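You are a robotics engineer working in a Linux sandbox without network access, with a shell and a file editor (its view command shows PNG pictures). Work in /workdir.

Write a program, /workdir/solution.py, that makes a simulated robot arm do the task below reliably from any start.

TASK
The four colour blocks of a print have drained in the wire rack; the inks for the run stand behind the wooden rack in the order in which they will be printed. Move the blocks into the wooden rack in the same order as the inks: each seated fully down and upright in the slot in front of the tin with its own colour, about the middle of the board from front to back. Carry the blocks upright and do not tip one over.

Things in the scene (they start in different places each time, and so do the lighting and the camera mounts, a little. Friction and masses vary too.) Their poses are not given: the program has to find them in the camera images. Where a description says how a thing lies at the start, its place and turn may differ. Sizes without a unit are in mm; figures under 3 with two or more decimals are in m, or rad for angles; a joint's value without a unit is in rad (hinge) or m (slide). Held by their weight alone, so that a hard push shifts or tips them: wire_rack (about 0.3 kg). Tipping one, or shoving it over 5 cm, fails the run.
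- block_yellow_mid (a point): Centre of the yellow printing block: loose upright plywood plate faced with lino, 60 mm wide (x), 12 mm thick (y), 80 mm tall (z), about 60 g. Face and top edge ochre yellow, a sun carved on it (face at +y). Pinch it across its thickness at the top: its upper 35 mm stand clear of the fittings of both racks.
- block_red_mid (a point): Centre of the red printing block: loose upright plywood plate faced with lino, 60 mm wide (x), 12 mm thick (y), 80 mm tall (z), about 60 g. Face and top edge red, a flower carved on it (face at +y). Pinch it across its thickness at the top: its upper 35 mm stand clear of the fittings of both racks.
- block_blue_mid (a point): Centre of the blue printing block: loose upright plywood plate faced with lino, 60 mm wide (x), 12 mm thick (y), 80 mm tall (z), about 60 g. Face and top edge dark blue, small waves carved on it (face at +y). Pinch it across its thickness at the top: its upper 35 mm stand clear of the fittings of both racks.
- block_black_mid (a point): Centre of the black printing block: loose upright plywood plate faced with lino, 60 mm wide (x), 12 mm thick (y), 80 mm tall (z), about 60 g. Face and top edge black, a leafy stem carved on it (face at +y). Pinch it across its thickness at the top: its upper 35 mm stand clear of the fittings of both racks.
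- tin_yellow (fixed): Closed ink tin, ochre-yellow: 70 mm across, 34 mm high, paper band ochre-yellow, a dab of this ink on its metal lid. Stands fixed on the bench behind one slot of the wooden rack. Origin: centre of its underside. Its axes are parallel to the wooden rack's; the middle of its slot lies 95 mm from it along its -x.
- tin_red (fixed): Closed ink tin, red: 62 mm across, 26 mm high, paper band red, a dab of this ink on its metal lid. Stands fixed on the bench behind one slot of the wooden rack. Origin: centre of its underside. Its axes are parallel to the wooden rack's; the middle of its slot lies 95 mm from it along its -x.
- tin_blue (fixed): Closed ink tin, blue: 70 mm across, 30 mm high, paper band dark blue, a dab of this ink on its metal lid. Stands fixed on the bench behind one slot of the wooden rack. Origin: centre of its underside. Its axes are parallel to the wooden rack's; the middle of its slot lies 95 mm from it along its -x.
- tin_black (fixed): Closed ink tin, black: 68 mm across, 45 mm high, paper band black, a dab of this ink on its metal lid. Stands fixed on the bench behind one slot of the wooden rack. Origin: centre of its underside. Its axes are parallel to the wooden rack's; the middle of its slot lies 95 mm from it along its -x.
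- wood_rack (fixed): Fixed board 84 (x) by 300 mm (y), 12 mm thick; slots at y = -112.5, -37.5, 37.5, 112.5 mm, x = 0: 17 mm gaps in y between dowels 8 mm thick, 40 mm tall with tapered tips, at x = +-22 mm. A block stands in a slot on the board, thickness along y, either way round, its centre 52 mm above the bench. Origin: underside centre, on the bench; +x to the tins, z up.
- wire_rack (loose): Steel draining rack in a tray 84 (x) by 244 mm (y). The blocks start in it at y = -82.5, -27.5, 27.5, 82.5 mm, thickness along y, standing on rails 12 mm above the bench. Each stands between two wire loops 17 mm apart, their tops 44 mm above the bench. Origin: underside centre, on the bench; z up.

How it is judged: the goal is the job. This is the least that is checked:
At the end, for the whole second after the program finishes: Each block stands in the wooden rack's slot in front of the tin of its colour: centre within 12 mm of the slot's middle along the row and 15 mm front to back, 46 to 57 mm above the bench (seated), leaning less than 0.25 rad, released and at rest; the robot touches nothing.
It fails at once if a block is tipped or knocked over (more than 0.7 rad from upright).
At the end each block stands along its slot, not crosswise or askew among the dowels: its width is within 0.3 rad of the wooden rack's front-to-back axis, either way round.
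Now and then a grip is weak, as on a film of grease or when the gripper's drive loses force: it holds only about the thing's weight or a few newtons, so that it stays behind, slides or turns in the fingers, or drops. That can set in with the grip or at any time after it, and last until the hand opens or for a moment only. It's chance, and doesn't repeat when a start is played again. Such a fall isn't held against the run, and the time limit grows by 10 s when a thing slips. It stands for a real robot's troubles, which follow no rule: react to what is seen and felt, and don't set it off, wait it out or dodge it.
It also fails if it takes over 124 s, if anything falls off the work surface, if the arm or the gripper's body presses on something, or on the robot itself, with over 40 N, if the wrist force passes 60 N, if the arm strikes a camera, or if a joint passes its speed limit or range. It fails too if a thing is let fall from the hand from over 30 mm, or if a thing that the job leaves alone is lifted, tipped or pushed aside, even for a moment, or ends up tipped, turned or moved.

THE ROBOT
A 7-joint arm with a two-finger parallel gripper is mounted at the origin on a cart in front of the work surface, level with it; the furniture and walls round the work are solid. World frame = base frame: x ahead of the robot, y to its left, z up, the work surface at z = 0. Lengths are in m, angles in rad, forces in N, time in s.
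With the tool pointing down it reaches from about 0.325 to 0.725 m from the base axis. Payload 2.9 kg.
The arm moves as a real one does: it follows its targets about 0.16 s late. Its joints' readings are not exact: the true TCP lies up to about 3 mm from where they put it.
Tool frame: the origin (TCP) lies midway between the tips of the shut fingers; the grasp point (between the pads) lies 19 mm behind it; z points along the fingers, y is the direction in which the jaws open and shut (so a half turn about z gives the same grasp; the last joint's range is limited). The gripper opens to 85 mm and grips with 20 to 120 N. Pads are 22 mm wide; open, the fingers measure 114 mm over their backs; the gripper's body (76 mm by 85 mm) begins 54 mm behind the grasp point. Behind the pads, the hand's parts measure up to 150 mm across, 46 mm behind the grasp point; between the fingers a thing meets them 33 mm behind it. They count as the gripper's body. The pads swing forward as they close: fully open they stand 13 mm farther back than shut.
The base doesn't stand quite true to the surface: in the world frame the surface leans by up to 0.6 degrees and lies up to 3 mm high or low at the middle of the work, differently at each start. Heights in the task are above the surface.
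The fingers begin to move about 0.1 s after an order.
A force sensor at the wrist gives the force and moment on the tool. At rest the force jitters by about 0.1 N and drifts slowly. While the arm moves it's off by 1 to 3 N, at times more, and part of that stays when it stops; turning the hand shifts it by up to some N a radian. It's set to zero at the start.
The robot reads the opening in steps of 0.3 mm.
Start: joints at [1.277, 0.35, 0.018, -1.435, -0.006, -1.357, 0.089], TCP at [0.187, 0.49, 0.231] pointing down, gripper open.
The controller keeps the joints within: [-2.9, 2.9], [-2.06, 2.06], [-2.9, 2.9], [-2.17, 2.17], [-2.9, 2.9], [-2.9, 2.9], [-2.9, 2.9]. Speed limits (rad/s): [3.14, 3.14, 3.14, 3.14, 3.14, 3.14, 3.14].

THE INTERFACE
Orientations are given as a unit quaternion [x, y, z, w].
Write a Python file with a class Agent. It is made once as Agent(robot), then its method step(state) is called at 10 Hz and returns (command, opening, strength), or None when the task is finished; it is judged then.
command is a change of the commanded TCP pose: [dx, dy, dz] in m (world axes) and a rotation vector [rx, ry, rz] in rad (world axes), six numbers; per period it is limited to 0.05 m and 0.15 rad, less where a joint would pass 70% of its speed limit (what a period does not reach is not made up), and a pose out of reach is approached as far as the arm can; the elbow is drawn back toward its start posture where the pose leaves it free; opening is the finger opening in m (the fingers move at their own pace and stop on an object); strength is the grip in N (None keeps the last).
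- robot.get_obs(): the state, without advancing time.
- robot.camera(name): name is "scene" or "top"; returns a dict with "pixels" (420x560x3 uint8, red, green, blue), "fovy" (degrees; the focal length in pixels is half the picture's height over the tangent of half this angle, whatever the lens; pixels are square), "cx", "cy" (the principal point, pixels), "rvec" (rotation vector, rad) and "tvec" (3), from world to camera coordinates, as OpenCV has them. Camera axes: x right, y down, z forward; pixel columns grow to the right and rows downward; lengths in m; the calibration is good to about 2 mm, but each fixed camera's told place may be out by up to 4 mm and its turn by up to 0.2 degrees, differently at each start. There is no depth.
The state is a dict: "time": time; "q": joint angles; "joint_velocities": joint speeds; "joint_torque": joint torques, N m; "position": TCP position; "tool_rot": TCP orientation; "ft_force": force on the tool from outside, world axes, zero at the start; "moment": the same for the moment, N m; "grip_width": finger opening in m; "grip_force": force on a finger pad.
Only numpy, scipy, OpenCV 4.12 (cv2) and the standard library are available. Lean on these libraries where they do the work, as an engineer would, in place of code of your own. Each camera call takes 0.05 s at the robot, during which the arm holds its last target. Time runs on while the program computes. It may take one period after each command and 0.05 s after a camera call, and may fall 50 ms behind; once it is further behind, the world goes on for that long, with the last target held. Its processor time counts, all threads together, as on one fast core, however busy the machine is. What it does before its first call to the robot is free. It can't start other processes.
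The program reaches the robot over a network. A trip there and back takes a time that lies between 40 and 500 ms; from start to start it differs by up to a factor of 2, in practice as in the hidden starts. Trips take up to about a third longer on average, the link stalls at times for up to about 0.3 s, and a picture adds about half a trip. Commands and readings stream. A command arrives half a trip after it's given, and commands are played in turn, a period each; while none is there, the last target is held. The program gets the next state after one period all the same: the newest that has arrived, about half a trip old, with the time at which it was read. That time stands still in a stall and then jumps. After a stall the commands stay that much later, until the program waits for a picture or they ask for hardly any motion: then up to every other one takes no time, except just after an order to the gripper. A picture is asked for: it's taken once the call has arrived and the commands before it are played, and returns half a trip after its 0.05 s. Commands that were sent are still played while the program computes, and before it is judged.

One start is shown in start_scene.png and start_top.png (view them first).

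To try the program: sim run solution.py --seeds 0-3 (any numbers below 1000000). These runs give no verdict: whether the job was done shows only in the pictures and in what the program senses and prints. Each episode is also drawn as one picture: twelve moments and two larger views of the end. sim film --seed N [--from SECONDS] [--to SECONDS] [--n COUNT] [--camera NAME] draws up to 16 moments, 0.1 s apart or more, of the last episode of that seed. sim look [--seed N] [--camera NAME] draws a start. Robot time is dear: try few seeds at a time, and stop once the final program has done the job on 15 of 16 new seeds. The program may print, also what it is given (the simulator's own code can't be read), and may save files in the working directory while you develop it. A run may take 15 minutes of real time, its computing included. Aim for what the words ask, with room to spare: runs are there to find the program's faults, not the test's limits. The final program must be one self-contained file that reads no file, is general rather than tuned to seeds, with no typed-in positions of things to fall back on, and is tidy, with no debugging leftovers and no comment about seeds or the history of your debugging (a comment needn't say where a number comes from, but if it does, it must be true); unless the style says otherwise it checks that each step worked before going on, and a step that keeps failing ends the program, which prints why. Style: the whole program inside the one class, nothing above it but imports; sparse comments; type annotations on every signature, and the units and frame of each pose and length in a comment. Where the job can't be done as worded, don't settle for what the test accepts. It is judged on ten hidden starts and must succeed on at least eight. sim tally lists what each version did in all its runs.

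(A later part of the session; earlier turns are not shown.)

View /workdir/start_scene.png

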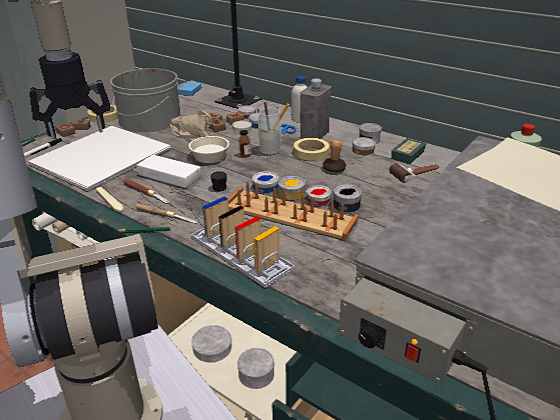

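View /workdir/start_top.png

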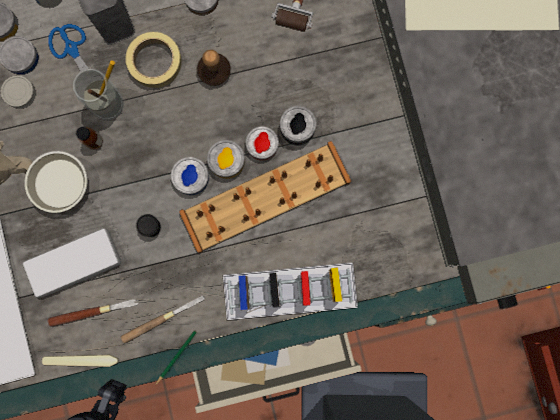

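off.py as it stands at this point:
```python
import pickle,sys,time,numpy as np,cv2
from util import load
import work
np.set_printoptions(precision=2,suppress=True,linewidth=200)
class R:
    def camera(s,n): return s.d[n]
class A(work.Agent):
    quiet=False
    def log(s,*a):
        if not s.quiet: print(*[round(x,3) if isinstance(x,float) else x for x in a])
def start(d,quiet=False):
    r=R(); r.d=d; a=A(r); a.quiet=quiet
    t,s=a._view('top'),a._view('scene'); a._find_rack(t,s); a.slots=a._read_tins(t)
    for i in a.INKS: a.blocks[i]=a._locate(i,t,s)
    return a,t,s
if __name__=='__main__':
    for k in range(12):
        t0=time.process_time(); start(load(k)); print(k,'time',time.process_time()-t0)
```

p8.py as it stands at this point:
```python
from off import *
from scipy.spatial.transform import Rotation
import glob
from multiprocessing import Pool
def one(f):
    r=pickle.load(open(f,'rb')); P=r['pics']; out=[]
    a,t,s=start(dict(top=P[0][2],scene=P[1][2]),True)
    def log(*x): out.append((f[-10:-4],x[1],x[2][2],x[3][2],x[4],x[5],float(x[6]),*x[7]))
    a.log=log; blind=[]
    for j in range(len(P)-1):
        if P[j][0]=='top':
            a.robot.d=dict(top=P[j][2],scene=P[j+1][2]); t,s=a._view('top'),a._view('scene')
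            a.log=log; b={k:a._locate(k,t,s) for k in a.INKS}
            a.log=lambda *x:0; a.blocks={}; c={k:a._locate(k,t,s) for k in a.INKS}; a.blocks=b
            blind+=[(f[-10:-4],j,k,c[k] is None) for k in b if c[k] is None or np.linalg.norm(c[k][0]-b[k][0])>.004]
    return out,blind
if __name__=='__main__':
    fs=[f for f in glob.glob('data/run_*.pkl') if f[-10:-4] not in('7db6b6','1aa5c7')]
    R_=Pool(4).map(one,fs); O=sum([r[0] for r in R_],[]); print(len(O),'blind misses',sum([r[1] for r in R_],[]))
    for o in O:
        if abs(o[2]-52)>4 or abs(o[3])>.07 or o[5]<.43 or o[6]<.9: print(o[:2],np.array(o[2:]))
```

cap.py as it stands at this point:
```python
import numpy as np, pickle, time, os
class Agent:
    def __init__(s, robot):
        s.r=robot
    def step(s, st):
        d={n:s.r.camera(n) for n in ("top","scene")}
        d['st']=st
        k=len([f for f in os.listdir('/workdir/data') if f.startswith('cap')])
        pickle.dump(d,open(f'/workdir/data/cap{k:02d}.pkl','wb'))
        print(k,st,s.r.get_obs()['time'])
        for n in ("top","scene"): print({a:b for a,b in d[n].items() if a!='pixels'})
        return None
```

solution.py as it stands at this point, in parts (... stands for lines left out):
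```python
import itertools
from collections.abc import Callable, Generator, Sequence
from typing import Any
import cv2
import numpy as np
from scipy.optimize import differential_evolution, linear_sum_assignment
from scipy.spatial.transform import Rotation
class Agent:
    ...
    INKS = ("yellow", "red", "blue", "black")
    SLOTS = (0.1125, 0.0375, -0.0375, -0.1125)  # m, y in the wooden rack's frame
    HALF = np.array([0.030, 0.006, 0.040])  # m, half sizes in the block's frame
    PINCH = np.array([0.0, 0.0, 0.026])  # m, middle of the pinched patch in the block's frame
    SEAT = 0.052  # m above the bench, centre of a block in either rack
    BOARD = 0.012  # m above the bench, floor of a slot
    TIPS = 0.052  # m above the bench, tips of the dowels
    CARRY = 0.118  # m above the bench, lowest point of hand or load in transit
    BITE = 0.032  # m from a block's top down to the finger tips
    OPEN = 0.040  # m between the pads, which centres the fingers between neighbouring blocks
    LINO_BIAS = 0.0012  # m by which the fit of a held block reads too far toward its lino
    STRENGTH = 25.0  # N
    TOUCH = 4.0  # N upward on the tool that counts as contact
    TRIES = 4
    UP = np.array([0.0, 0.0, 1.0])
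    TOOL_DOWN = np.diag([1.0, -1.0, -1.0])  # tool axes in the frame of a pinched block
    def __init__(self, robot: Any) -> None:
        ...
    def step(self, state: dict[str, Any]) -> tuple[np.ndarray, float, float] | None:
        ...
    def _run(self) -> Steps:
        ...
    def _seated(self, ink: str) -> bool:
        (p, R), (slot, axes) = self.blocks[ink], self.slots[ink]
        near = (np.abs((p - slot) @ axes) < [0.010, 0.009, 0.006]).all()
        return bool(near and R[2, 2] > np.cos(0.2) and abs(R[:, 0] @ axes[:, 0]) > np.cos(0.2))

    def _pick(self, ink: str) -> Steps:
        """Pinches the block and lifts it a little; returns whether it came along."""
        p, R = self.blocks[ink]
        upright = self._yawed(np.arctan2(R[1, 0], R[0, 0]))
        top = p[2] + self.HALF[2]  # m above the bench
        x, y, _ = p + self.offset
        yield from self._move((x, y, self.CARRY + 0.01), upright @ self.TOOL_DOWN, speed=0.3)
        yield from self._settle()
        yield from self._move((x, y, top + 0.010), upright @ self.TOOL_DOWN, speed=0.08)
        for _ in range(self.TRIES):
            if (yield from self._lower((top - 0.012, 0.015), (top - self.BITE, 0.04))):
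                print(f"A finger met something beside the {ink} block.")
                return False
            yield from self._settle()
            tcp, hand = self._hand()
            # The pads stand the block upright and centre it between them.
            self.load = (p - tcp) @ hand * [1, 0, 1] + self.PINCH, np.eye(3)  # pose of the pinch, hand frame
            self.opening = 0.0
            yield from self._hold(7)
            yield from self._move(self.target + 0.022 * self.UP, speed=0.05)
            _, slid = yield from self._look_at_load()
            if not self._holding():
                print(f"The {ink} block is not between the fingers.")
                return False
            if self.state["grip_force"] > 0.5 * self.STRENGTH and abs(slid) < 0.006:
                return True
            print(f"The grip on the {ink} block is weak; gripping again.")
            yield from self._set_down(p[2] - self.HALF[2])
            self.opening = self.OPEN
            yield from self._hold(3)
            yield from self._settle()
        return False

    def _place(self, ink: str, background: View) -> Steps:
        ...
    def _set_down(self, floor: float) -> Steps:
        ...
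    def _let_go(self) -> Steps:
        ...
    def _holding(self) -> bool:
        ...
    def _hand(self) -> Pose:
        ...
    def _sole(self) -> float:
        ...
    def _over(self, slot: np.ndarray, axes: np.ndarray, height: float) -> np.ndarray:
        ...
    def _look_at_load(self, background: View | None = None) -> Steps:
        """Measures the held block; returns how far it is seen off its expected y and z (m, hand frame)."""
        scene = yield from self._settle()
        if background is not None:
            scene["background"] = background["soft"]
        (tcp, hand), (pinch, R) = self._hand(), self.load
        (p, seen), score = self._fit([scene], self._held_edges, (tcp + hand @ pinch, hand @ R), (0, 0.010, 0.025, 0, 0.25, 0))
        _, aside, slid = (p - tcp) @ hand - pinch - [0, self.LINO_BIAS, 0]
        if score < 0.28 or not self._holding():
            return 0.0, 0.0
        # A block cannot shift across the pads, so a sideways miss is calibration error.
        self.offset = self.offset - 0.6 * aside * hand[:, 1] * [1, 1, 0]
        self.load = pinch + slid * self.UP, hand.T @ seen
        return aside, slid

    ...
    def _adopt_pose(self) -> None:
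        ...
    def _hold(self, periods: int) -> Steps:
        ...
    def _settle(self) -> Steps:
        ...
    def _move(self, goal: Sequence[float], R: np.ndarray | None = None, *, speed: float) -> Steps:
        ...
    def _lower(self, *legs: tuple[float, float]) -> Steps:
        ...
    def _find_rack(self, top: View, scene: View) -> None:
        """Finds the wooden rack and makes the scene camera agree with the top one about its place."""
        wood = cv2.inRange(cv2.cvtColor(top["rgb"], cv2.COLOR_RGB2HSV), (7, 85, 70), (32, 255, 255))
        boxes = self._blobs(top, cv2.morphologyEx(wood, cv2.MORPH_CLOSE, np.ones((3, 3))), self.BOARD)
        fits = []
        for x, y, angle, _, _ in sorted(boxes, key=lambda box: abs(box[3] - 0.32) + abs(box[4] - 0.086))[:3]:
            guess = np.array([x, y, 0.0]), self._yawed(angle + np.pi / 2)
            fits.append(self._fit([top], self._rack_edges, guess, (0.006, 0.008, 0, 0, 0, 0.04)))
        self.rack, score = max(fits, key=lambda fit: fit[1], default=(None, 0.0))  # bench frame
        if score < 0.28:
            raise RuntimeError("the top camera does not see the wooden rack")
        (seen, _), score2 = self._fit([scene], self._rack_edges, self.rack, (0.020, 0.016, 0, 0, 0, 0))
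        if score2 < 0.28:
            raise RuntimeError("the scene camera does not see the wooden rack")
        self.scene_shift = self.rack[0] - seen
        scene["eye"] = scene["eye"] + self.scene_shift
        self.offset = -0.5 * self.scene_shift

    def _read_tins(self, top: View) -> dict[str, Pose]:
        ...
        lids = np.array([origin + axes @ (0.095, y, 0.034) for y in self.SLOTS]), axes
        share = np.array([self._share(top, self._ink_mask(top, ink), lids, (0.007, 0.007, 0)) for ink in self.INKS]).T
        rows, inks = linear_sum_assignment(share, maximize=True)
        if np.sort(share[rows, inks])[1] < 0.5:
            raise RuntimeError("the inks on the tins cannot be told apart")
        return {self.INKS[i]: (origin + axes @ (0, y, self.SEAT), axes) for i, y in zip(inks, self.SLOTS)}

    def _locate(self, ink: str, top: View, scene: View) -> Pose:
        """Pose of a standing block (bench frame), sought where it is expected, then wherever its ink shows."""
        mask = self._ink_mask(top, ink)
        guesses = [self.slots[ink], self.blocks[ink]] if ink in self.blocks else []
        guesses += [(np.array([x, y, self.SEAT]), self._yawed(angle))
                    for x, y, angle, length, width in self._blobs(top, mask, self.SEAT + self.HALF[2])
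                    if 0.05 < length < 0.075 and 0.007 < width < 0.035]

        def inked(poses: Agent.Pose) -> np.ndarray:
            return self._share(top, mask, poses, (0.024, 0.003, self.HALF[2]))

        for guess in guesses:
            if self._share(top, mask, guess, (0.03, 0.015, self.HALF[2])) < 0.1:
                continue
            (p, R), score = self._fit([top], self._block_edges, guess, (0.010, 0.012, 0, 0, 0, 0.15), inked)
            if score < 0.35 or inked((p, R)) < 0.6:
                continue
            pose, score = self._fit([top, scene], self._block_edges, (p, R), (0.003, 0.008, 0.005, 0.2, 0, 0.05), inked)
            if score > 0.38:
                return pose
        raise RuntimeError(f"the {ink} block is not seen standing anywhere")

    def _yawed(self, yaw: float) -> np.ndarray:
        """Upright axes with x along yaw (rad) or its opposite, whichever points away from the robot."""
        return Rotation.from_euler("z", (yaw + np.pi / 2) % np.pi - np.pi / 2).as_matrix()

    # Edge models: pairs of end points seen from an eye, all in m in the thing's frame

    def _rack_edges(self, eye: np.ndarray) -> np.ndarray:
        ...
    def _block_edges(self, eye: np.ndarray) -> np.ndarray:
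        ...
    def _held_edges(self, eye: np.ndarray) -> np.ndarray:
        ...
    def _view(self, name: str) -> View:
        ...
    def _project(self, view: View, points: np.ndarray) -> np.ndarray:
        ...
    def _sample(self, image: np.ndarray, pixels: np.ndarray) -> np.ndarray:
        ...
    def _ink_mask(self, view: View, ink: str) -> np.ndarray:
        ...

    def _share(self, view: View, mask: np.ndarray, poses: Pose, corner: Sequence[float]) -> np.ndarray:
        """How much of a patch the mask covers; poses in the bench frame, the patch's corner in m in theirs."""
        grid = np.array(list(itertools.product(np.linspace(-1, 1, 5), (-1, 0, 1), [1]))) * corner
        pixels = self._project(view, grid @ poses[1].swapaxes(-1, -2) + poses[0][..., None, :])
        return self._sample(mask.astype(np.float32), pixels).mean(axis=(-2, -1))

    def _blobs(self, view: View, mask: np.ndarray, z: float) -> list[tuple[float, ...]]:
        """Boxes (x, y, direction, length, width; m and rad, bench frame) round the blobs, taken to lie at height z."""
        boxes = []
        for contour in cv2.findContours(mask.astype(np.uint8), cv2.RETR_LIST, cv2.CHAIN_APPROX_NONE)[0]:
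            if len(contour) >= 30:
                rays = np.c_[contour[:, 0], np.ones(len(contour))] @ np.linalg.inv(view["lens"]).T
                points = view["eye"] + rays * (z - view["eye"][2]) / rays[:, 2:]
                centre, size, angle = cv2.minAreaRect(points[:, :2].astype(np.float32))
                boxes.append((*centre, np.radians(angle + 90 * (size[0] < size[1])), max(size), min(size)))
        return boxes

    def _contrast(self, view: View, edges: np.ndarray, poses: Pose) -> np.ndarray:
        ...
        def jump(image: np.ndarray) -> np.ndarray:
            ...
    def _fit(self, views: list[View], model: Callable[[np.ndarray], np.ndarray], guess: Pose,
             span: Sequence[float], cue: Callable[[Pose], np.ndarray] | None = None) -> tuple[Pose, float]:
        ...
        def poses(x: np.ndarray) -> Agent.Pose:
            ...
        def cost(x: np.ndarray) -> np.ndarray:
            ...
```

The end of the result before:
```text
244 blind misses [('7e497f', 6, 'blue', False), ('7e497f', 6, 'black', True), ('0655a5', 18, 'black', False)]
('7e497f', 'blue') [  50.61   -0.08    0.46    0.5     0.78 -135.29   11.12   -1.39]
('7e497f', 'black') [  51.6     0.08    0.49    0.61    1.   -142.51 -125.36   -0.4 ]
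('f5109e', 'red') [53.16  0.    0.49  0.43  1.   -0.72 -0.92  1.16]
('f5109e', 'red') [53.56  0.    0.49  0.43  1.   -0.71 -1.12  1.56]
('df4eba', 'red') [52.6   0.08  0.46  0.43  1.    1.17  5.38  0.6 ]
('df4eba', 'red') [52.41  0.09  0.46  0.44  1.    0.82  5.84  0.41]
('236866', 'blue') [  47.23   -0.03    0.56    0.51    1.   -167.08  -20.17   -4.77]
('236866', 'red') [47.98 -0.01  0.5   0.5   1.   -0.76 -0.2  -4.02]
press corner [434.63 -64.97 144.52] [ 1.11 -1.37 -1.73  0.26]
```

```bash
cd /workdir; export OMP_NUM_THREADS=1; cat > p9.py <<'E'
from off import *
L=lambda f:pickle.load(open(f'data/run_{f}.pkl','rb'))
z=lambda im,b,k:cv2.resize(im[b[1]:b[3],b[0]:b[2]],None,fx=k,fy=k,interpolation=cv2.INTER_CUBIC)
P=L('7e497f')['pics']; a=[z(P[6][2]['pixels'],(220,190,380,350),4),z(P[7][2]['pixels'],(200,150,360,310),4),z(P[0][2]['pixels'],(220,190,380,350),4)]
P=L('d3e817')['pics']; ag,t,s=start(dict(top=P[0][2],scene=P[1][2]),True)
b=[z(P[0][2]['pixels'],(300,0,560,260+60),2)[:640,:520],z(P[3][2]['pixels'],(250,90,483,303),3)[:639],z(P[1][2]['pixels'],(300,110,533,323),3)]
b=[np.pad(x,((0,640-len(x)),(0,0),(0,0))) for x in b]; b=np.hstack(b); b=np.pad(b,((0,0),(0,1920-b.shape[1]),(0,0)))
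cv2.imwrite('pics/A.png',np.vstack([np.hstack(a),b])[...,::-1])
E
python3 p9.py
```

View /workdir/pics/A.png

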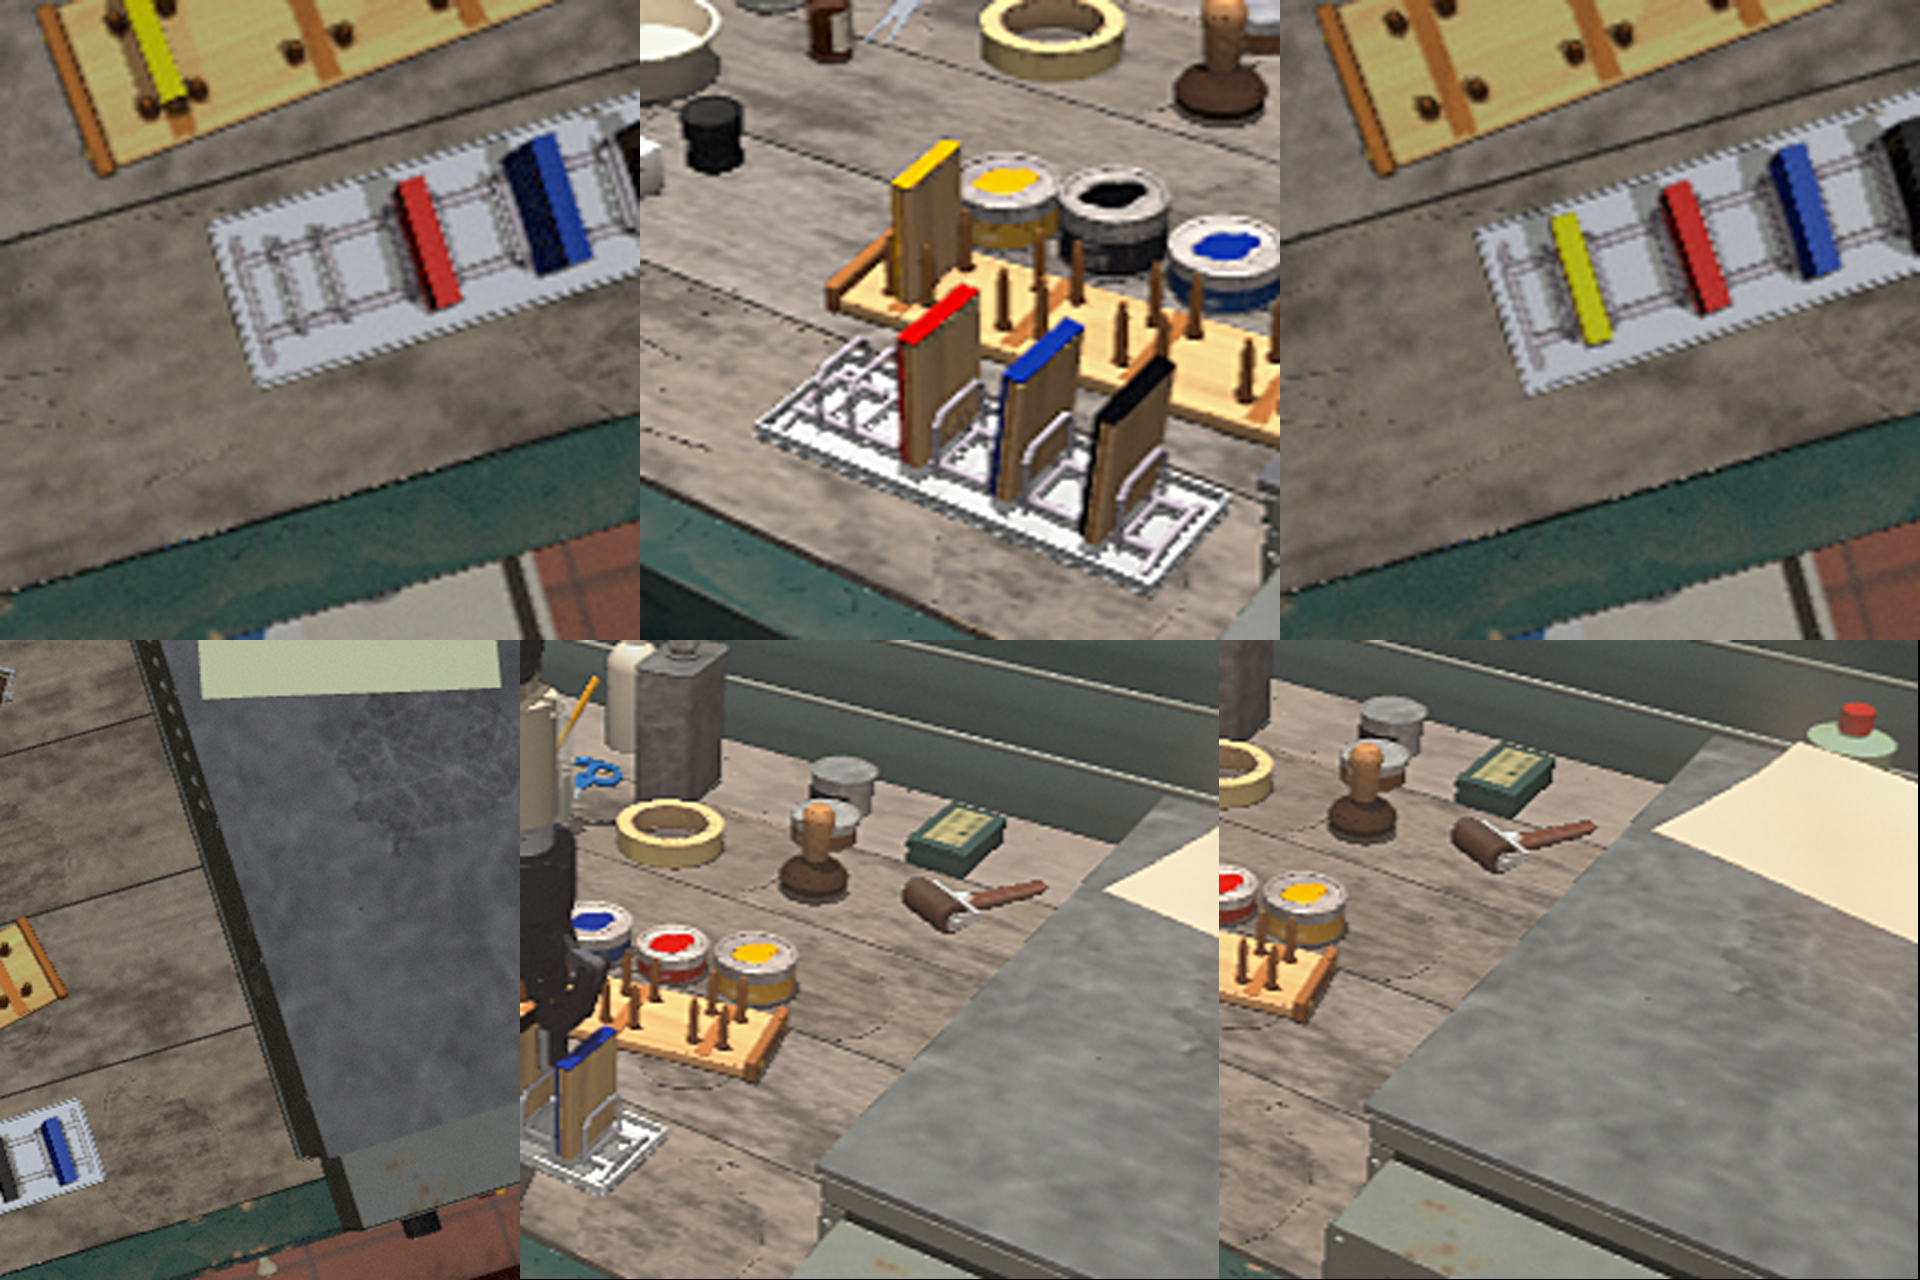

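```bash
cd /workdir; export OMP_NUM_THREADS=1; python3 - <<'E'
s=open('/workdir/work.py').read()
def rep(a,b):
    global s
    assert s.count(a)==1,a
    s=s.replace(a,b)
rep("guess, (0.010, 0.012, 0, 0, 0, 0.15), inked)","guess, (0.010, 0.014, 0, 0.25, 0, 0.15), inked)")
rep("(0.003, 0.008, 0.014, 0.2, 0, 0.05)","(0.003, 0.010, 0.014, 0.25, 0, 0.05)")
rep("0.007 < width < 0.035","0.007 < width < 0.04")
rep("OPEN = 0.040  # m between the pads, which centres the fingers between neighbouring blocks","OPEN = 0.036  # m between the pads: room for the block and for its neighbours")
rep("x, y, _ = p + self.offset\n","x, y, _ = p + 0.015 * R[:, 2] + self.offset\n")
rep("R[2, 2] > np.cos(0.2)","R[2, 2] > np.cos(0.22)")
open('/workdir/work.py','w').write(s)
E
python3 p8.py; sed -i "s|k=len(.*|k=int.from_bytes(os.urandom(3))|; s|cap{k:02d}|new{k}|; /print/d" cap.py; sim run cap.py --seeds 100-123 | grep -c ran
cat > p10.py <<'E'
from off import *
import glob
from multiprocessing import Pool
def one(f):
    d=pickle.load(open(f,'rb')); r=R(); r.d=d; a=A(r); L=[]; a.log=lambda *x:L.append(x)
    t,s=a._view('top'),a._view('scene'); a._find_rack(t,s); a.slots=a._read_tins(t)
    b={k:a._locate(k,t,s) for k in a.INKS}
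    n=np.array([-np.sin(.27),np.cos(.27)]); dist=lambda p:(p[:2]-[.435,-.065])@n*1000
    ok=all(v is not None for v in b.values())
    P=np.array([v[0] for v in b.values() if v]); ax=b['red'][1][:,1]
    return '%s rack %.2f %.2f shift %s tins %.2f scores %s gaps %s z %s press: slot %.0f block %.0f reach %.0f'%(ok,L[0][2][0],L[0][3],a.scene_shift[:2]*1000,L[1][2].min(),np.array([l[5] for l in L[2:]]),np.diff(np.sort(P@ax)*1000).round(),(P[:,2]*1000).round(),min(dist(v[0]) for v in a.slots.values()),min(map(dist,P)),1000*max(np.linalg.norm(v[0][:2]) for v in a.slots.values()))
if __name__=='__main__': print('\n'.join(Pool(4).map(one,sorted(glob.glob('data/cap*')+glob.glob('data/new*')))))
E
python3 p10.py
```

```text
244 blind misses [('c52793', 24, 'yellow', False), ('7e497f', 24, 'yellow', False), ('c1b89c', 28, 'yellow', False)]
('c52793', 'yellow') [51.7  -0.1   0.61  0.5   1.   -0.82 -5.32 -0.3 ]
('7e497f', 'blue') [  50.75    0.08    0.69    0.63    1.   -134.12    4.71   -1.25]
('7e497f', 'black') [  51.63    0.09    0.68    0.63    1.   -142.36 -125.3    -0.37]
('7e497f', 'yellow') [53.42  0.13  0.6   0.52  1.    0.56  3.76  1.42]
('f5109e', 'red') [53.4   0.    0.49  0.43  1.   -0.73 -1.11  1.4 ]
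('236866', 'blue') [  47.34   -0.03    0.57    0.51    1.   -166.84  -20.01   -4.66]
('c1b89c', 'yellow') [50.14 -0.17  0.6   0.48  1.    0.58 -4.31 -1.86]
('0655a5', 'black') [54.31  0.18  0.52  0.46  1.    0.19  4.06  2.31]
24
True rack 0.46 0.48 shift [-2.45  6.71] tins 1.00 scores [0.58 0.59 0.59 0.59] gaps [58. 54. 56.] z [53. 52. 53. 53.] press: slot 94 block 203 reach 662
True rack 0.47 0.53 shift [4.6  0.58] tins 1.00 scores [0.56 0.54 0.5  0.6 ] gaps [57. 55. 55.] z [49. 49. 47. 51.] press: slot 153 block 180 reach 619
True rack 0.40 0.46 shift [-0.6  -3.71] tins 1.00 scores [0.54 0.54 0.49 0.55] gaps [53. 57. 55.] z [53. 52. 55. 53.] press: slot 135 block 183 reach 617
True rack 0.49 0.51 shift [ 7.1 -1.3] tins 1.00 scores [0.6  0.56 0.52 0.57] gaps [55. 55. 56.] z [52. 51. 50. 49.] press: slot 69 block 185 reach 627
True rack 0.42 0.49 shift [-2.41 -2.22] tins 1.00 scores [0.59 0.59 0.54 0.6 ] gaps [56. 55. 56.] z [53. 54. 54. 53.] press: slot 103 block 158 reach 628
True rack 0.43 0.50 shift [1.43 3.02] tins 1.00 scores [0.57 0.62 0.6  0.63] gaps [56. 54. 54.] z [53. 51. 53. 51.] press: slot 90 block 115 reach 632
True rack 0.39 0.46 shift [-2.52 -6.69] tins 1.00 scores [0.53 0.54 0.54 0.58] gaps [57. 54. 55.] z [54. 53. 53. 53.] press: slot 128 block 77 reach 633
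True rack 0.44 0.53 shift [3.91 1.12] tins 1.00 scores [0.55 0.56 0.56 0.55] gaps [55. 56. 55.] z [51. 52. 52. 50.] press: slot 115 block 73 reach 635
True rack 0.37 0.42 shift [-4.32 -3.76] tins 1.00 scores [0.51 0.53 0.55 0.55] gaps [55. 56. 55.] z [53. 53. 52. 51.] press: slot 112 block 57 reach 643
True rack 0.43 0.50 shift [ 5.95 -3.25] tins 1.00 scores [0.57 0.6  0.57 0.63] gaps [55. 55. 56.] z [53. 52. 53. 50.] press: slot 118 block 120 reach 657
True rack 0.44 0.48 shift [-2.73 -0.52] tins 1.00 scores [0.54 0.53 0.56 0.55] gaps [55. 56. 54.] z [53. 54. 54. 53.] press: slot 208 block 211 reach 658
True rack 0.51 0.41 shift [3.11 4.3 ] tins 1.00 scores [0.6  0.56 0.54 0.63] gaps [55. 56. 55.] z [51. 51. 53. 50.] press: slot 135 block 181 reach 608
True rack 0.48 0.50 shift [ 2.38 -2.94] tins 1.00 scores [0.57 0.55 0.52 0.58] gaps [54. 55. 56.] z [52. 52. 50. 51.] press: slot 141 block 169 reach 651
True rack 0.41 0.47 shift [0.13 3.98] tins 1.00 scores [0.57 0.59 0.5  0.54] gaps [55. 56. 55.] z [51. 53. 52. 52.] press: slot 160 block 205 reach 653
True rack 0.40 0.50 shift [3.82 9.19] tins 1.00 scores [0.59 0.55 0.51 0.54] gaps [56. 55. 54.] z [51. 52. 51. 53.] press: slot 123 block 164 reach 626
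True rack 0.37 0.47 shift [ 0.55 -0.54] tins 1.00 scores [0.53 0.59 0.5  0.57] gaps [56. 53. 57.] z [52. 50. 51. 51.] press: slot 200 block 124 reach 649
True rack 0.41 0.30 shift [5.67 6.29] tins 1.00 scores [0.57 0.57 0.57 0.58] gaps [55. 55. 54.] z [51. 52. 51. 50.] press: slot 110 block 93 reach 575
True rack 0.41 0.54 shift [2.03 1.67] tins 1.00 scores [0.59 0.58 0.6  0.58] gaps [54. 55. 54.] z [52. 53. 52. 53.] press: slot 199 block 182 reach 605
True rack 0.41 0.49 shift [-0.95 -4.36] tins 0.97 scores [0.54 0.51 0.5  0.53] gaps [55. 55. 57.] z [50. 53. 51. 53.] press: slot 147 block 187 reach 622
True rack 0.48 0.51 shift [-5.59 -9.11] tins 1.00 scores [0.56 0.61 0.59 0.61] gaps [55. 55. 58.] z [52. 52. 52. 51.] press: slot 106 block 122 reach 635
True rack 0.44 0.52 shift [7.94 5.91] tins 1.00 scores [0.55 0.51 0.5  0.53] gaps [56. 54. 57.] z [51. 51. 52. 52.] press: slot 152 block 193 reach 643
True rack 0.42 0.54 shift [ 5.4  -3.75] tins 1.00 scores [0.57 0.54 0.5  0.6 ] gaps [54. 58. 53.] z [53. 53. 52. 52.] press: slot 125 block 207 reach 612
True rack 0.45 0.42 shift [-5.79  1.17] tins 1.00 scores [0.55 0.54 0.55 0.56] gaps [56. 55. 55.] z [51. 52. 50. 52.] press: slot 199 block 111 reach 621
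True rack 0.46 0.54 shift [3.29 3.27] tins 0.99 scores [0.62 0.64 0.58 0.62] gaps [54. 55. 57.] z [53. 53. 53. 55.] press: slot 257 block 146 reach 633
True rack 0.47 0.37 shift [-2.17 -4.44] tins 1.00 scores [0.56 0.61 0.54 0.59] gaps [56. 56. 54.] z [53. 52. 53. 53.] press: slot 119 block 105 reach 624
True rack 0.48 0.53 shift [5.12 5.35] tins 1.00 scores [0.59 0.59 0.5  0.62] gaps [55. 54. 56.] z [52. 53. 52. 52.] press: slot 148 block 110 reach 669
True rack 0.41 0.55 shift [-4.72 -2.84] tins 0.99 scores [0.56 0.56 0.5  0.55] gaps [56. 55. 57.] z [54. 54. 55. 54.] press: slot 144 block 192 reach 657
False rack 0.43 0.51 shift [2.06 3.14] tins 1.00 scores [0.53 0.56 0.49 0.27] gaps [110.  55.] z [54. 56. 54.] press: slot 99 block 162 reach 629
True rack 0.40 0.45 shift [1.68 7.17] tins 1.00 scores [0.59 0.57 0.53 0.61] gaps [55. 54. 55.] z [53. 53. 53. 54.] press: slot 150 block 78 reach 653
True rack 0.40 0.53 shift [-2.86 -1.42] tins 1.00 scores [0.54 0.52 0.5  0.55] gaps [53. 56. 55.] z [53. 52. 53. 52.] press: slot 190 block 170 reach 629
True rack 0.51 0.53 shift [ -2.78 -11.09] tins 1.00 scores [0.59 0.55 0.53 0.54] gaps [54. 55. 55.] z [53. 51. 51. 50.] press: slot 87 block 211 reach 569
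True rack 0.46 0.52 shift [ 7.49 17.58] tins 1.00 scores [0.58 0.61 0.59 0.62] gaps [56. 54. 55.] z [51. 50. 52. 50.] press: slot 114 block 119 reach 633
True rack 0.44 0.53 shift [0.6  2.06] tins 1.00 scores [0.55 0.54 0.56 0.52] gaps [55. 55. 56.] z [54. 54. 54. 54.] press: slot 99 block 154 reach 646
True rack 0.35 0.46 shift [10.62  7.65] tins 1.00 scores [0.55 0.54 0.54 0.56] gaps [55. 55. 55.] z [52. 53. 51. 49.] press: slot 131 block 80 reach 639
True rack 0.10 0.51 shift [6.48 2.39] tins 1.00 scores [0.63 0.62 0.54 0.66] gaps [54. 55. 55.] z [51. 52. 52. 52.] press: slot 245 block 175 reach 641
True rack 0.44 0.44 shift [-4.76 -6.12] tins 0.99 scores [0.61 0.59 0.55 0.63] gaps [56. 54. 56.] z [52. 49. 50. 50.] press: slot 107 block 173 reach 611
```

```bash
cd /workdir; export OMP_NUM_THREADS=1; cat > p11.py <<'E'
from off import *
import glob
fs=sorted(glob.glob('data/cap*')+glob.glob('data/new*')); ims=[]
z=lambda im,b,k:cv2.resize(im[b[1]:b[3],b[0]:b[2]],None,fx=k,fy=k,interpolation=cv2.INTER_NEAREST)
def rackim(a,v):
    b=(170,130,383,330);im=z(v['rgb'],b,3); p,Rm=a.rack
    for e in a._rack_edges((v['eye']-p)@Rm):
        u=((a._project(v,e@Rm.T+p)-b[:2]+.5)*3-.5).round().astype(int); cv2.line(im,tuple(map(int,u[0])),tuple(map(int,u[1])),(0,255,0),1)
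    return im
d=pickle.load(open(fs[27],'rb')); a,t,s=start(d); b=(190,140,403,340)
ims+=[z(t['rgb'],b,3),z(np.dstack([a._ink_mask(t,'black').astype(np.uint8)*255]*3),b,3)]
print([np.round(x,3) for x in a._blobs(t,a._ink_mask(t,'black'),.092) if abs(x[0]-.42)<.1 and abs(x[1]-.2)<.15],np.median(t['rgb'].max(2)))
a,t,s=start(pickle.load(open(fs[16],'rb'))); ims.append(rackim(a,s))
a,t,s=start(pickle.load(open(fs[34],'rb'))); b=(130,90,343,290)
wood=cv2.morphologyEx(cv2.inRange(cv2.cvtColor(t["rgb"], cv2.COLOR_RGB2HSV), (7, 85, 70), (32, 255, 255)), cv2.MORPH_CLOSE, np.ones((3, 3)))
ims+=[z(t['rgb'],b,3),z(np.dstack([wood]*3),b,3)]
print([np.round(x,3) for x in a._blobs(t,wood,.012) if x[3]>.15])
a,t,s=start(pickle.load(open(fs[31],'rb'))); ims.append(rackim(a,s))
cv2.imwrite('pics/A.png',np.vstack([np.hstack(ims[:3]),np.hstack(ims[3:])])[...,::-1])
E
python3 p11.py | cut -c1-400
```

View /workdir/pics/A.png

```text
rack [587.18 195.88   0.  ] [np.float64(0.43), np.float64(0.08), np.float64(0.09)] 0.507 [2.06 3.14 0.  ]
tins ['blue', 'yellow', 'black', 'red'] [1. 1. 1. 1.]
  yellow [422.72 205.87  54.36] [-0.1  -0.   -0.01] 0.71 0.533 1.0 [-152.65   24.51    2.36]
  red [418.85 261.24  56.05] [-0.08  0.    0.02] 0.682 0.558 1.0 [-138.62  228.21    4.05]
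  blue [413.06  96.72  54.32] [-0.07 -0.   -0.01] 0.565 0.489 1.0 [-196.68 -150.83    2.32]
  black [332.05 442.9   46.93] [-0.99 -0.    0.03] 0.371 0.273 0.88964844 [-162.83  353.08   -5.07]
[array([0.35, 0.17, 0.66, 0.02, 0.02]), array([0.4 , 0.24, 1.49, 0.03, 0.01]), array([0.35, 0.2 , 1.83, 0.52, 0.1 ]), array([0.43, 0.18, 1.13, 0.03, 0.01]), array([0.42, 0.14, 0.02, 0.06, 0.05]), array([0.49, 0.26, 2.38, 0.02, 0.02]), array([0.49, 0.3 , 1.87, 0.02, 0.01]), array([0.51, 0.22, 1.9 , 0.24, 0.03])] 111.0
rack [527.91 191.09   0.  ] [np.float64(0.41), np.float64(0.08), np.float64(0.09)] 0.3 [5.67 6.29 0.  ]
tins ['blue', 'yellow', 'black', 'red'] [1. 1. 1. 1.]
  yellow [391.67 189.53  51.43] [ 0.4  -0.   -0.01] 0.727 0.573 1.0 [-127.79    9.77   -0.57]
  red [450.16  35.42  51.76] [ 0.45  0.   -0.01] 0.688 0.574 1.0 [-128.29   -5.06   -0.24]
  blue [426.02  85.28  50.76] [ 0.41  0.   -0.01] 0.668 0.57 1.0 [-133.   -174.86   -1.24]
  black [410.64 138.79  49.61] [ 0.43 -0.   -0.03] 0.704 0.576 1.0 [-128.22   30.61   -2.39]
rack [521.56 328.11   0.  ] [np.float64(0.1), np.float64(0.4), np.float64(0.09)] 0.51 [6.48 2.39 0.  ]
tins ['red', 'black', 'yellow', 'blue'] [1. 1. 1. 1.]
  yellow [397.83 276.59  51.46] [ 0.15 -0.   -0.  ] 0.71 0.626 1.0 [-133.96   41.66   -0.54]
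  red [412.48 167.01  51.77] [ 0.14  0.   -0.02] 0.692 0.621 1.0 [-165.87 -214.19   -0.23]
  blue [403.74 221.58  51.72] [ 0.13 -0.   -0.01] 0.569 0.538 1.0 [-151.3    64.12   -0.28]
  black [425.38 113.88  51.74] [ 0.12  0.   -0.02] 0.71 0.66 1.0 [-176.04 -192.91   -0.26]
[array([0.16, 0.64, 1.83, 0.21, 0.03]), array([0.2 , 0.37, 1.59, 0.32, 0.09]), array([ 0.25, -0.11,  1.8 ,  0.42,  0.23]), array([0.52, 0.33, 2.  , 0.32, 0.09])]
rack [571.83 205.58   0.  ] [np.float64(0.46), np.float64(0.1), np.float64(0.18)] 0.517 [ 7.49 17.58  0.  ]
tins ['yellow', 'red', 'blue', 'black'] [1. 1. 1. 1.]
  yellow [403.87 217.44  51.29] [ 0.42 -0.   -0.  ] 0.676 0.583 1.0 [-143.11  -23.78   -0.71]
  red [476.    69.57  50.06] [ 0.41  0.   -0.02] 0.707 0.613 1.0 [-148.14 -113.23   -1.94]
  blue [426.12 167.37  52.07] [0.41 0.   0.01] 0.631 0.586 1.0 [-146.74   71.55    0.07]
  black [451.17 119.32  49.79] [ 0.42  0.   -0.02] 0.702 0.622 1.0 [-146.95   92.36   -2.21]
```

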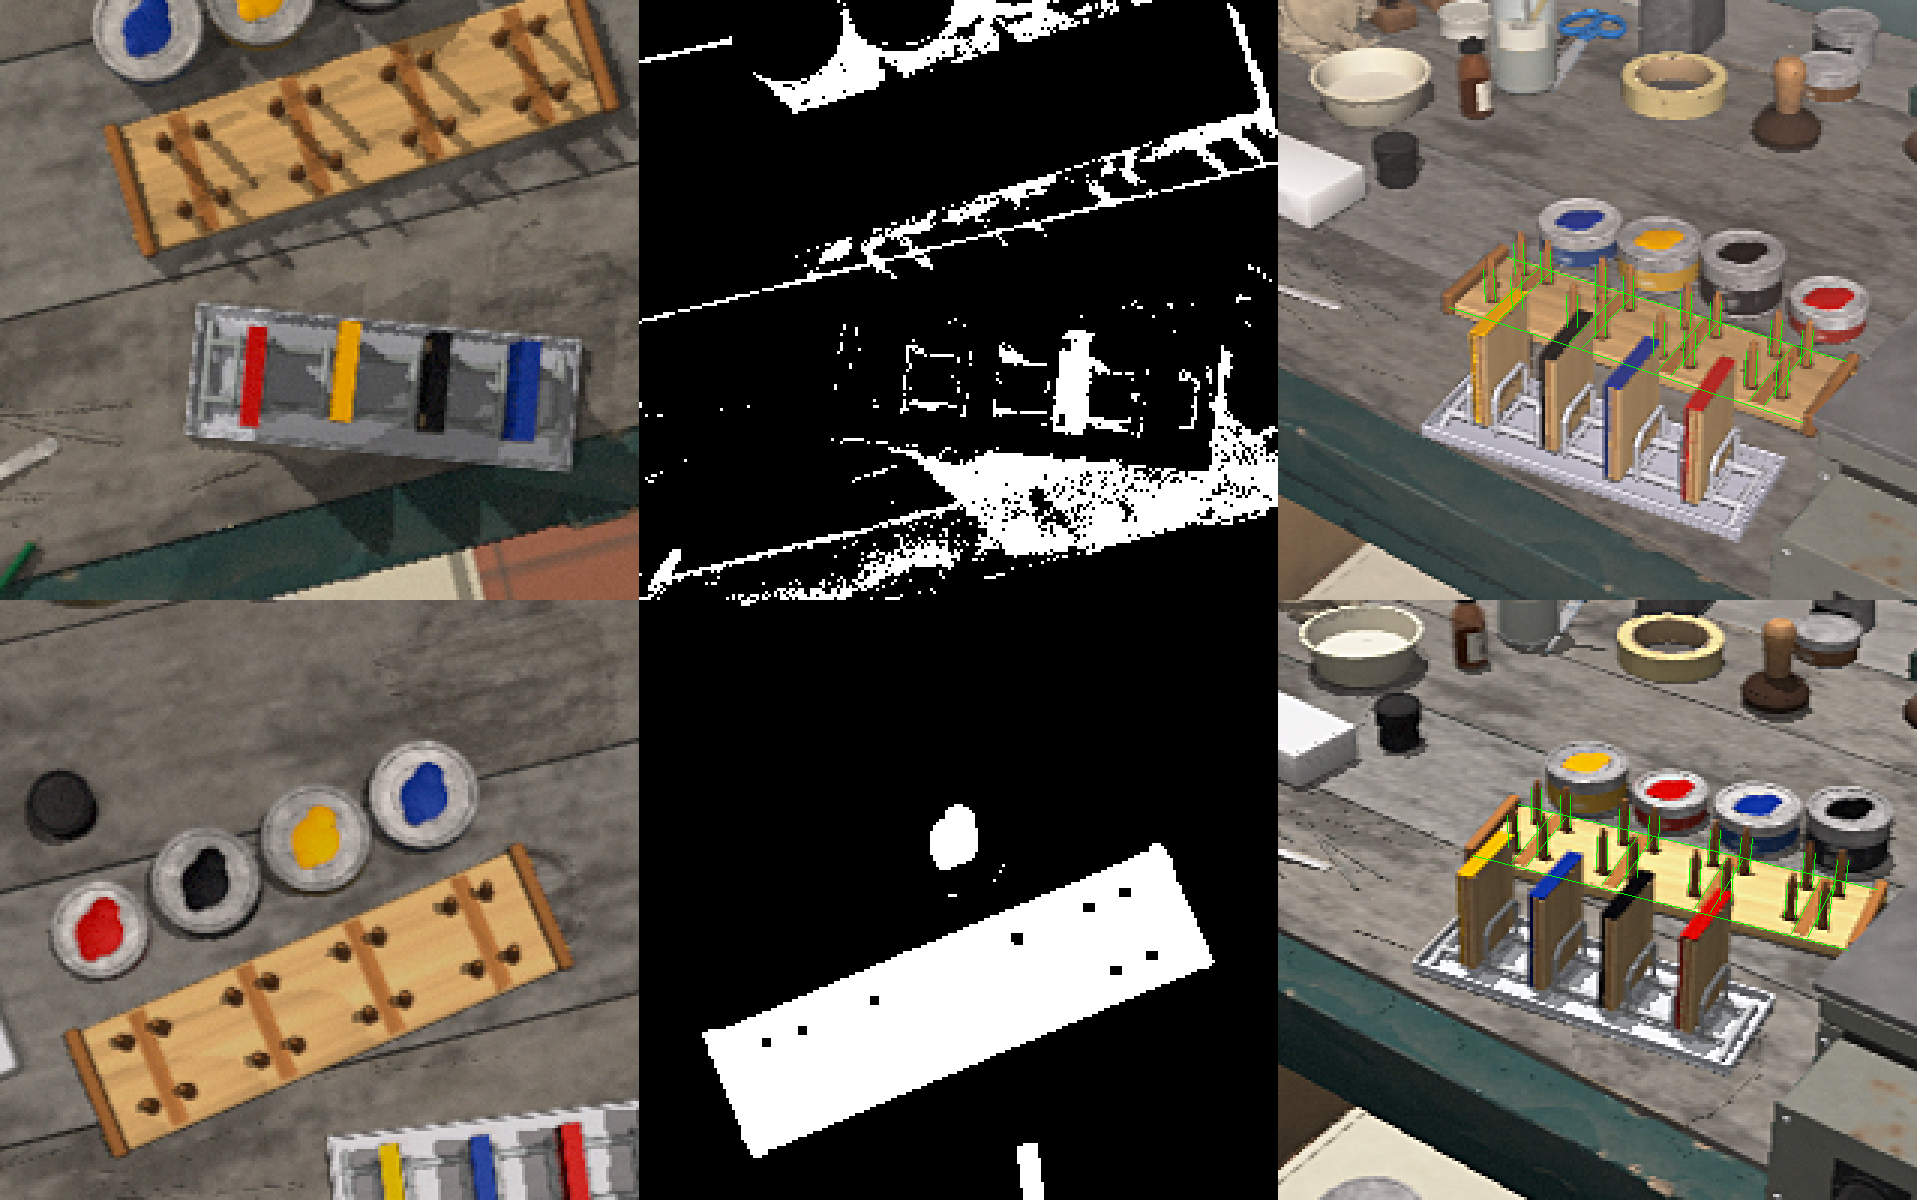

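```bash
cd /workdir; export OMP_NUM_THREADS=1; python3 - <<'E'
s=open('/workdir/work.py').read()
def rep(a,b):
    global s
    assert s.count(a)==1,a
    s=s.replace(a,b)
rep('''        boxes = self._blobs(top, cv2.morphologyEx(wood, cv2.MORPH_CLOSE, np.ones((3, 3))), self.BOARD)
''','''        boxes = self._blobs(top, cv2.morphologyEx(wood, cv2.MORPH_CLOSE, np.ones((5, 5))), 15, self.BOARD)
''')
rep('''    def _blobs(self, view: View, mask: np.ndarray, z: float) -> list[tuple[float, ...]]:
        """Boxes (x, y, direction, length, width; m and rad, bench frame) round the blobs, taken to lie at height z."""
        boxes = []
        for contour in cv2.findContours(mask.astype(np.uint8), cv2''','''    def _blobs(self, view: View, mask: np.ndarray, thinnest: int, z: float) -> list[tuple[float, ...]]:
        """Boxes (x, y, direction, length, width; m and rad, bench frame) round the blobs at height z (m).

        Parts under thinnest pixels across are left out.
        """
        disc = cv2.getStructuringElement(cv2.MORPH_ELLIPSE, (thinnest, thinnest))
        solid = cv2.morphologyEx(mask.astype(np.uint8), cv2.MORPH_OPEN, disc)
        boxes = []
        for contour in cv2.findContours(solid, cv2''')
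rep("self._blobs(top, mask, self.SEAT","self._blobs(top, mask, 3, self.SEAT")
rep('''        if score < 0.28:
            raise''','''        if score < 0.24:
            raise''')
rep('''        (seen, _), score2 = self._fit([scene], self._rack_edges, self.rack, (0.020, 0.016, 0, 0, 0, 0))
        if score2 < 0.28:''','''        (seen, _), score = self._fit([scene], self._rack_edges, self.rack, (0.028, 0.022, 0, 0, 0, 0))
        if score < 0.2:''')
rep("score2,","score,")
rep("if score < 0.28 or not","if score < 0.25 or not")
rep('''0.007 < width < 0.04]
''','''0.007 < width < 0.04]
        guesses += [(p + side * self.SPACING * R[:, 1], R) for p, R in self.blocks.values() for side in (-1, 1)]
''')
rep('sought where it is expected, then wherever its ink shows."""','sought where expected, where its ink shows and beside others."""')
rep("    HALF =","    SPACING = 0.055  # m between the blocks in the wire rack\n    HALF =")
rep('''            pose, score = self._fit([top, scene], self._block_edges, pose, (0.003, 0.010, 0.014, 0.25, 0, 0.05), inked)
''','''            upright = self._crest(pose) - self.HALF * self.UP, self._yawed(np.arctan2(pose[1][1, 0], pose[1][0, 0]))
            pose, score = self._fit([top, scene], self._block_edges, upright, (0.003, 0.010, 0.014, 0.25, 0, 0.05), inked)
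''')
rep('''            found = {ink: self._locate(ink, top, scene) for ink in self.slots}
            self.blocks = {ink: pose for ink, pose in found.items() if pose is not None}
            ink = next((ink for ink in self.blocks if not self._seated(ink)), None)
''','''            self._survey(top, scene)
            ink = next((ink for ink in self.slots if ink in self.blocks and not self._seated(ink)), None)
''')
old=s[s.index("        (p, R), (slot, axes) = self.blocks[ink]"):s.index("    def _pick")]
rep(old,'''        """The dowels leave a block whose top is this near its place no room to be outside the slot."""
        block, slot = self.blocks[ink], self.slots[ink]
        miss = (self._crest(block) - self._crest(slot)) @ slot[1]  # m, wooden rack's frame
        return bool((np.abs(miss) < [0.010, 0.011, 0.007]).all() and abs(block[1][:, 0] @ slot[1][:, 0]) > np.cos(0.2))

''')
rep("    def _locate(",'''    def _survey(self, top: View, scene: View) -> None:
        for ink in self.INKS:
            pose = self._locate(ink, top, scene)
            if pose is None:
                self.blocks.pop(ink, None)
            else:
                self.blocks[ink] = pose

    def _locate(''')
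rep("    def _yawed(",'''    def _crest(self, block: Pose) -> np.ndarray:
        """Middle of a block's top edge (m, bench frame)."""
        return block[0] + self.HALF[2] * block[1][:, 2]

    def _yawed(''')
open('/workdir/work.py','w').write(s)
E
sed -i 's/b={k:a._locate(k,t,s) for k in a.INKS}$/a._survey(t,s); b={k:a.blocks.get(k) for k in a.INKS}/' p10.py
python3 p8.py; python3 p10.py | cut -c1-125
```

```text
244 blind misses [('f5109e', 31, 'red', False)]
('7e497f', 'blue') [  51.21    0.09    0.68    0.62    1.   -134.15    4.46   -0.79]
('7e497f', 'black') [  51.58    0.09    0.68    0.62    1.   -142.59 -125.64   -0.42]
('f5109e', 'red') [53.28  0.    0.5   0.43  1.   -0.53 -0.99  1.28]
('f5109e', 'red') [53.08  0.14  0.5   0.42  1.   -0.12  4.66  1.08]
('df4eba', 'red') [52.23  0.09  0.48  0.43  1.    0.81  5.22  0.23]
('df4eba', 'red') [52.21  0.09  0.48  0.44  1.    1.1   5.63  0.21]
('236866', 'blue') [  46.76   -0.04    0.57    0.51    1.   -166.76  -20.21   -5.24]
('c1b89c', 'yellow') [48.41  0.11  0.6   0.47  1.    1.95  6.13 -3.59]
('0655a5', 'black') [54.41  0.18  0.52  0.46  1.    0.51  4.26  2.41]
('0655a5', 'black') [54.4   0.18  0.52  0.46  0.99  0.61  4.23  2.4 ]
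True rack 0.46 0.48 shift [-2.35  6.74] tins 1.00 scores [0.58 0.59 0.59 0.59] gaps [57. 55. 55.] z [54. 54. 53. 52.] press: 
True rack 0.48 0.53 shift [4.75 0.7 ] tins 1.00 scores [0.56 0.54 0.51 0.32 0.33 0.61] gaps [57. 55. 55.] z [49. 50. 48. 52.]
True rack 0.40 0.46 shift [-0.56 -3.77] tins 1.00 scores [0.54 0.54 0.49 0.55] gaps [53. 57. 55.] z [53. 53. 54. 53.] press: 
True rack 0.49 0.52 shift [ 7.28 -1.11] tins 1.00 scores [0.6  0.55 0.52 0.57] gaps [55. 55. 56.] z [52. 51. 50. 50.] press: 
True rack 0.42 0.49 shift [-2.19 -2.19] tins 1.00 scores [0.58 0.58 0.54 0.24 0.6 ] gaps [56. 55. 56.] z [54. 54. 54. 53.] pr
True rack 0.43 0.50 shift [1.45 3.17] tins 1.00 scores [0.57 0.62 0.6  0.63] gaps [56. 54. 54.] z [53. 52. 52. 51.] press: sl
True rack 0.39 0.46 shift [-2.5  -6.49] tins 1.00 scores [0.53 0.54 0.54 0.58] gaps [57. 54. 55.] z [54. 53. 53. 53.] press: 
True rack 0.44 0.53 shift [4.21 1.3 ] tins 1.00 scores [0.56 0.57 0.56 0.55] gaps [52. 57. 54.] z [52. 52. 52. 50.] press: sl
True rack 0.37 0.42 shift [-4.3  -3.69] tins 1.00 scores [0.5  0.53 0.55 0.55] gaps [55. 56. 55.] z [53. 53. 53. 53.] press: 
True rack 0.43 0.50 shift [ 5.82 -3.66] tins 1.00 scores [0.57 0.6  0.56 0.28 0.63] gaps [56. 56. 56.] z [52. 50. 52. 50.] pr
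True rack 0.44 0.48 shift [-2.75 -0.71] tins 1.00 scores [0.55 0.53 0.56 0.55] gaps [55. 56. 55.] z [52. 53. 54. 53.] press: 
True rack 0.51 0.41 shift [3.11 4.33] tins 1.00 scores [0.59 0.56 0.54 0.62] gaps [55. 55. 55.] z [51. 51. 53. 51.] press: sl
True rack 0.48 0.51 shift [ 2.29 -3.05] tins 1.00 scores [0.57 0.55 0.52 0.32 0.58] gaps [54. 55. 56.] z [51. 51. 50. 52.] pr
True rack 0.41 0.47 shift [0.08 3.99] tins 1.00 scores [0.57 0.59 0.5  0.54] gaps [55. 56. 55.] z [51. 53. 53. 52.] press: sl
True rack 0.40 0.51 shift [4.04 9.38] tins 1.00 scores [0.59 0.55 0.51 0.54] gaps [56. 55. 54.] z [51. 52. 51. 53.] press: sl
True rack 0.37 0.47 shift [ 0.75 -0.27] tins 1.00 scores [0.53 0.59 0.5  0.57] gaps [56. 53. 55.] z [52. 51. 51. 51.] press: 
True rack 0.41 0.30 shift [5.75 6.28] tins 1.00 scores [0.57 0.57 0.57 0.58] gaps [56. 55. 54.] z [51. 52. 51. 50.] press: sl
True rack 0.41 0.54 shift [2.23 2.02] tins 1.00 scores [0.59 0.58 0.6  0.57] gaps [54. 55. 54.] z [54. 53. 52. 54.] press: sl
True rack 0.41 0.49 shift [-1.07 -4.52] tins 0.97 scores [0.54 0.51 0.5  0.53] gaps [57. 54. 56.] z [50. 54. 51. 52.] press: 
True rack 0.48 0.51 shift [-5.58 -8.99] tins 1.00 scores [0.56 0.61 0.59 0.6 ] gaps [55. 55. 58.] z [52. 52. 52. 51.] press: 
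True rack 0.44 0.52 shift [7.81 5.8 ] tins 1.00 scores [0.55 0.51 0.5  0.53] gaps [56. 54. 57.] z [51. 51. 52. 51.] press: sl
True rack 0.42 0.54 shift [ 5.48 -3.87] tins 1.00 scores [0.57 0.54 0.47 0.6 ] gaps [54. 56. 55.] z [53. 53. 53. 52.] press: 
True rack 0.45 0.43 shift [-5.84  1.29] tins 1.00 scores [0.55 0.54 0.55 0.56] gaps [55. 55. 56.] z [51. 52. 50. 53.] press: 
True rack 0.46 0.54 shift [3.35 3.2 ] tins 0.98 scores [0.62 0.64 0.58 0.27 0.61] gaps [54. 56. 56.] z [53. 53. 53. 55.] pres
True rack 0.47 0.38 shift [-2.26 -4.3 ] tins 1.00 scores [0.56 0.61 0.54 0.59] gaps [55. 56. 54.] z [53. 51. 53. 53.] press: 
True rack 0.48 0.53 shift [5.22 5.37] tins 1.00 scores [0.59 0.59 0.5  0.24 0.62] gaps [55. 54. 56.] z [53. 53. 53. 52.] pres
True rack 0.41 0.56 shift [-4.64 -2.9 ] tins 0.98 scores [0.56 0.56 0.5  0.56] gaps [56. 55. 57.] z [54. 55. 55. 55.] press: 
True rack 0.44 0.51 shift [1.93 3.06] tins 1.00 scores [0.53 0.56 0.49 0.49] gaps [56. 54. 55.] z [55. 56. 54. 51.] press: sl
True rack 0.40 0.45 shift [1.42 6.88] tins 1.00 scores [0.59 0.57 0.53 0.61] gaps [55. 54. 55.] z [52. 52. 53. 53.] press: sl
True rack 0.40 0.53 shift [-2.78 -1.39] tins 1.00 scores [0.54 0.52 0.5  0.55] gaps [53. 56. 55.] z [53. 53. 53. 52.] press: 
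True rack 0.51 0.54 shift [ -2.93 -11.21] tins 1.00 scores [0.59 0.55 0.53 0.54] gaps [54. 55. 55.] z [52. 51. 51. 49.] press
True rack 0.46 0.53 shift [ 7.45 17.64] tins 1.00 scores [0.58 0.61 0.59 0.62] gaps [55. 54. 55.] z [51. 50. 52. 50.] press: 
True rack 0.44 0.53 shift [0.8  2.39] tins 1.00 scores [0.55 0.54 0.56 0.53] gaps [55. 55. 57.] z [54. 55. 54. 54.] press: sl
True rack 0.35 0.47 shift [10.78  7.82] tins 1.00 scores [0.55 0.54 0.54 0.56] gaps [55. 55. 56.] z [52. 53. 51. 50.] press: 
True rack 0.40 0.51 shift [6.53 2.32] tins 1.00 scores [0.63 0.62 0.54 0.66] gaps [54. 55. 56.] z [51. 52. 51. 51.] press: sl
True rack 0.45 0.44 shift [-5.09 -6.26] tins 0.99 scores [0.61 0.59 0.56 0.62] gaps [56. 55. 56.] z [51. 49. 50. 51.] press:
```

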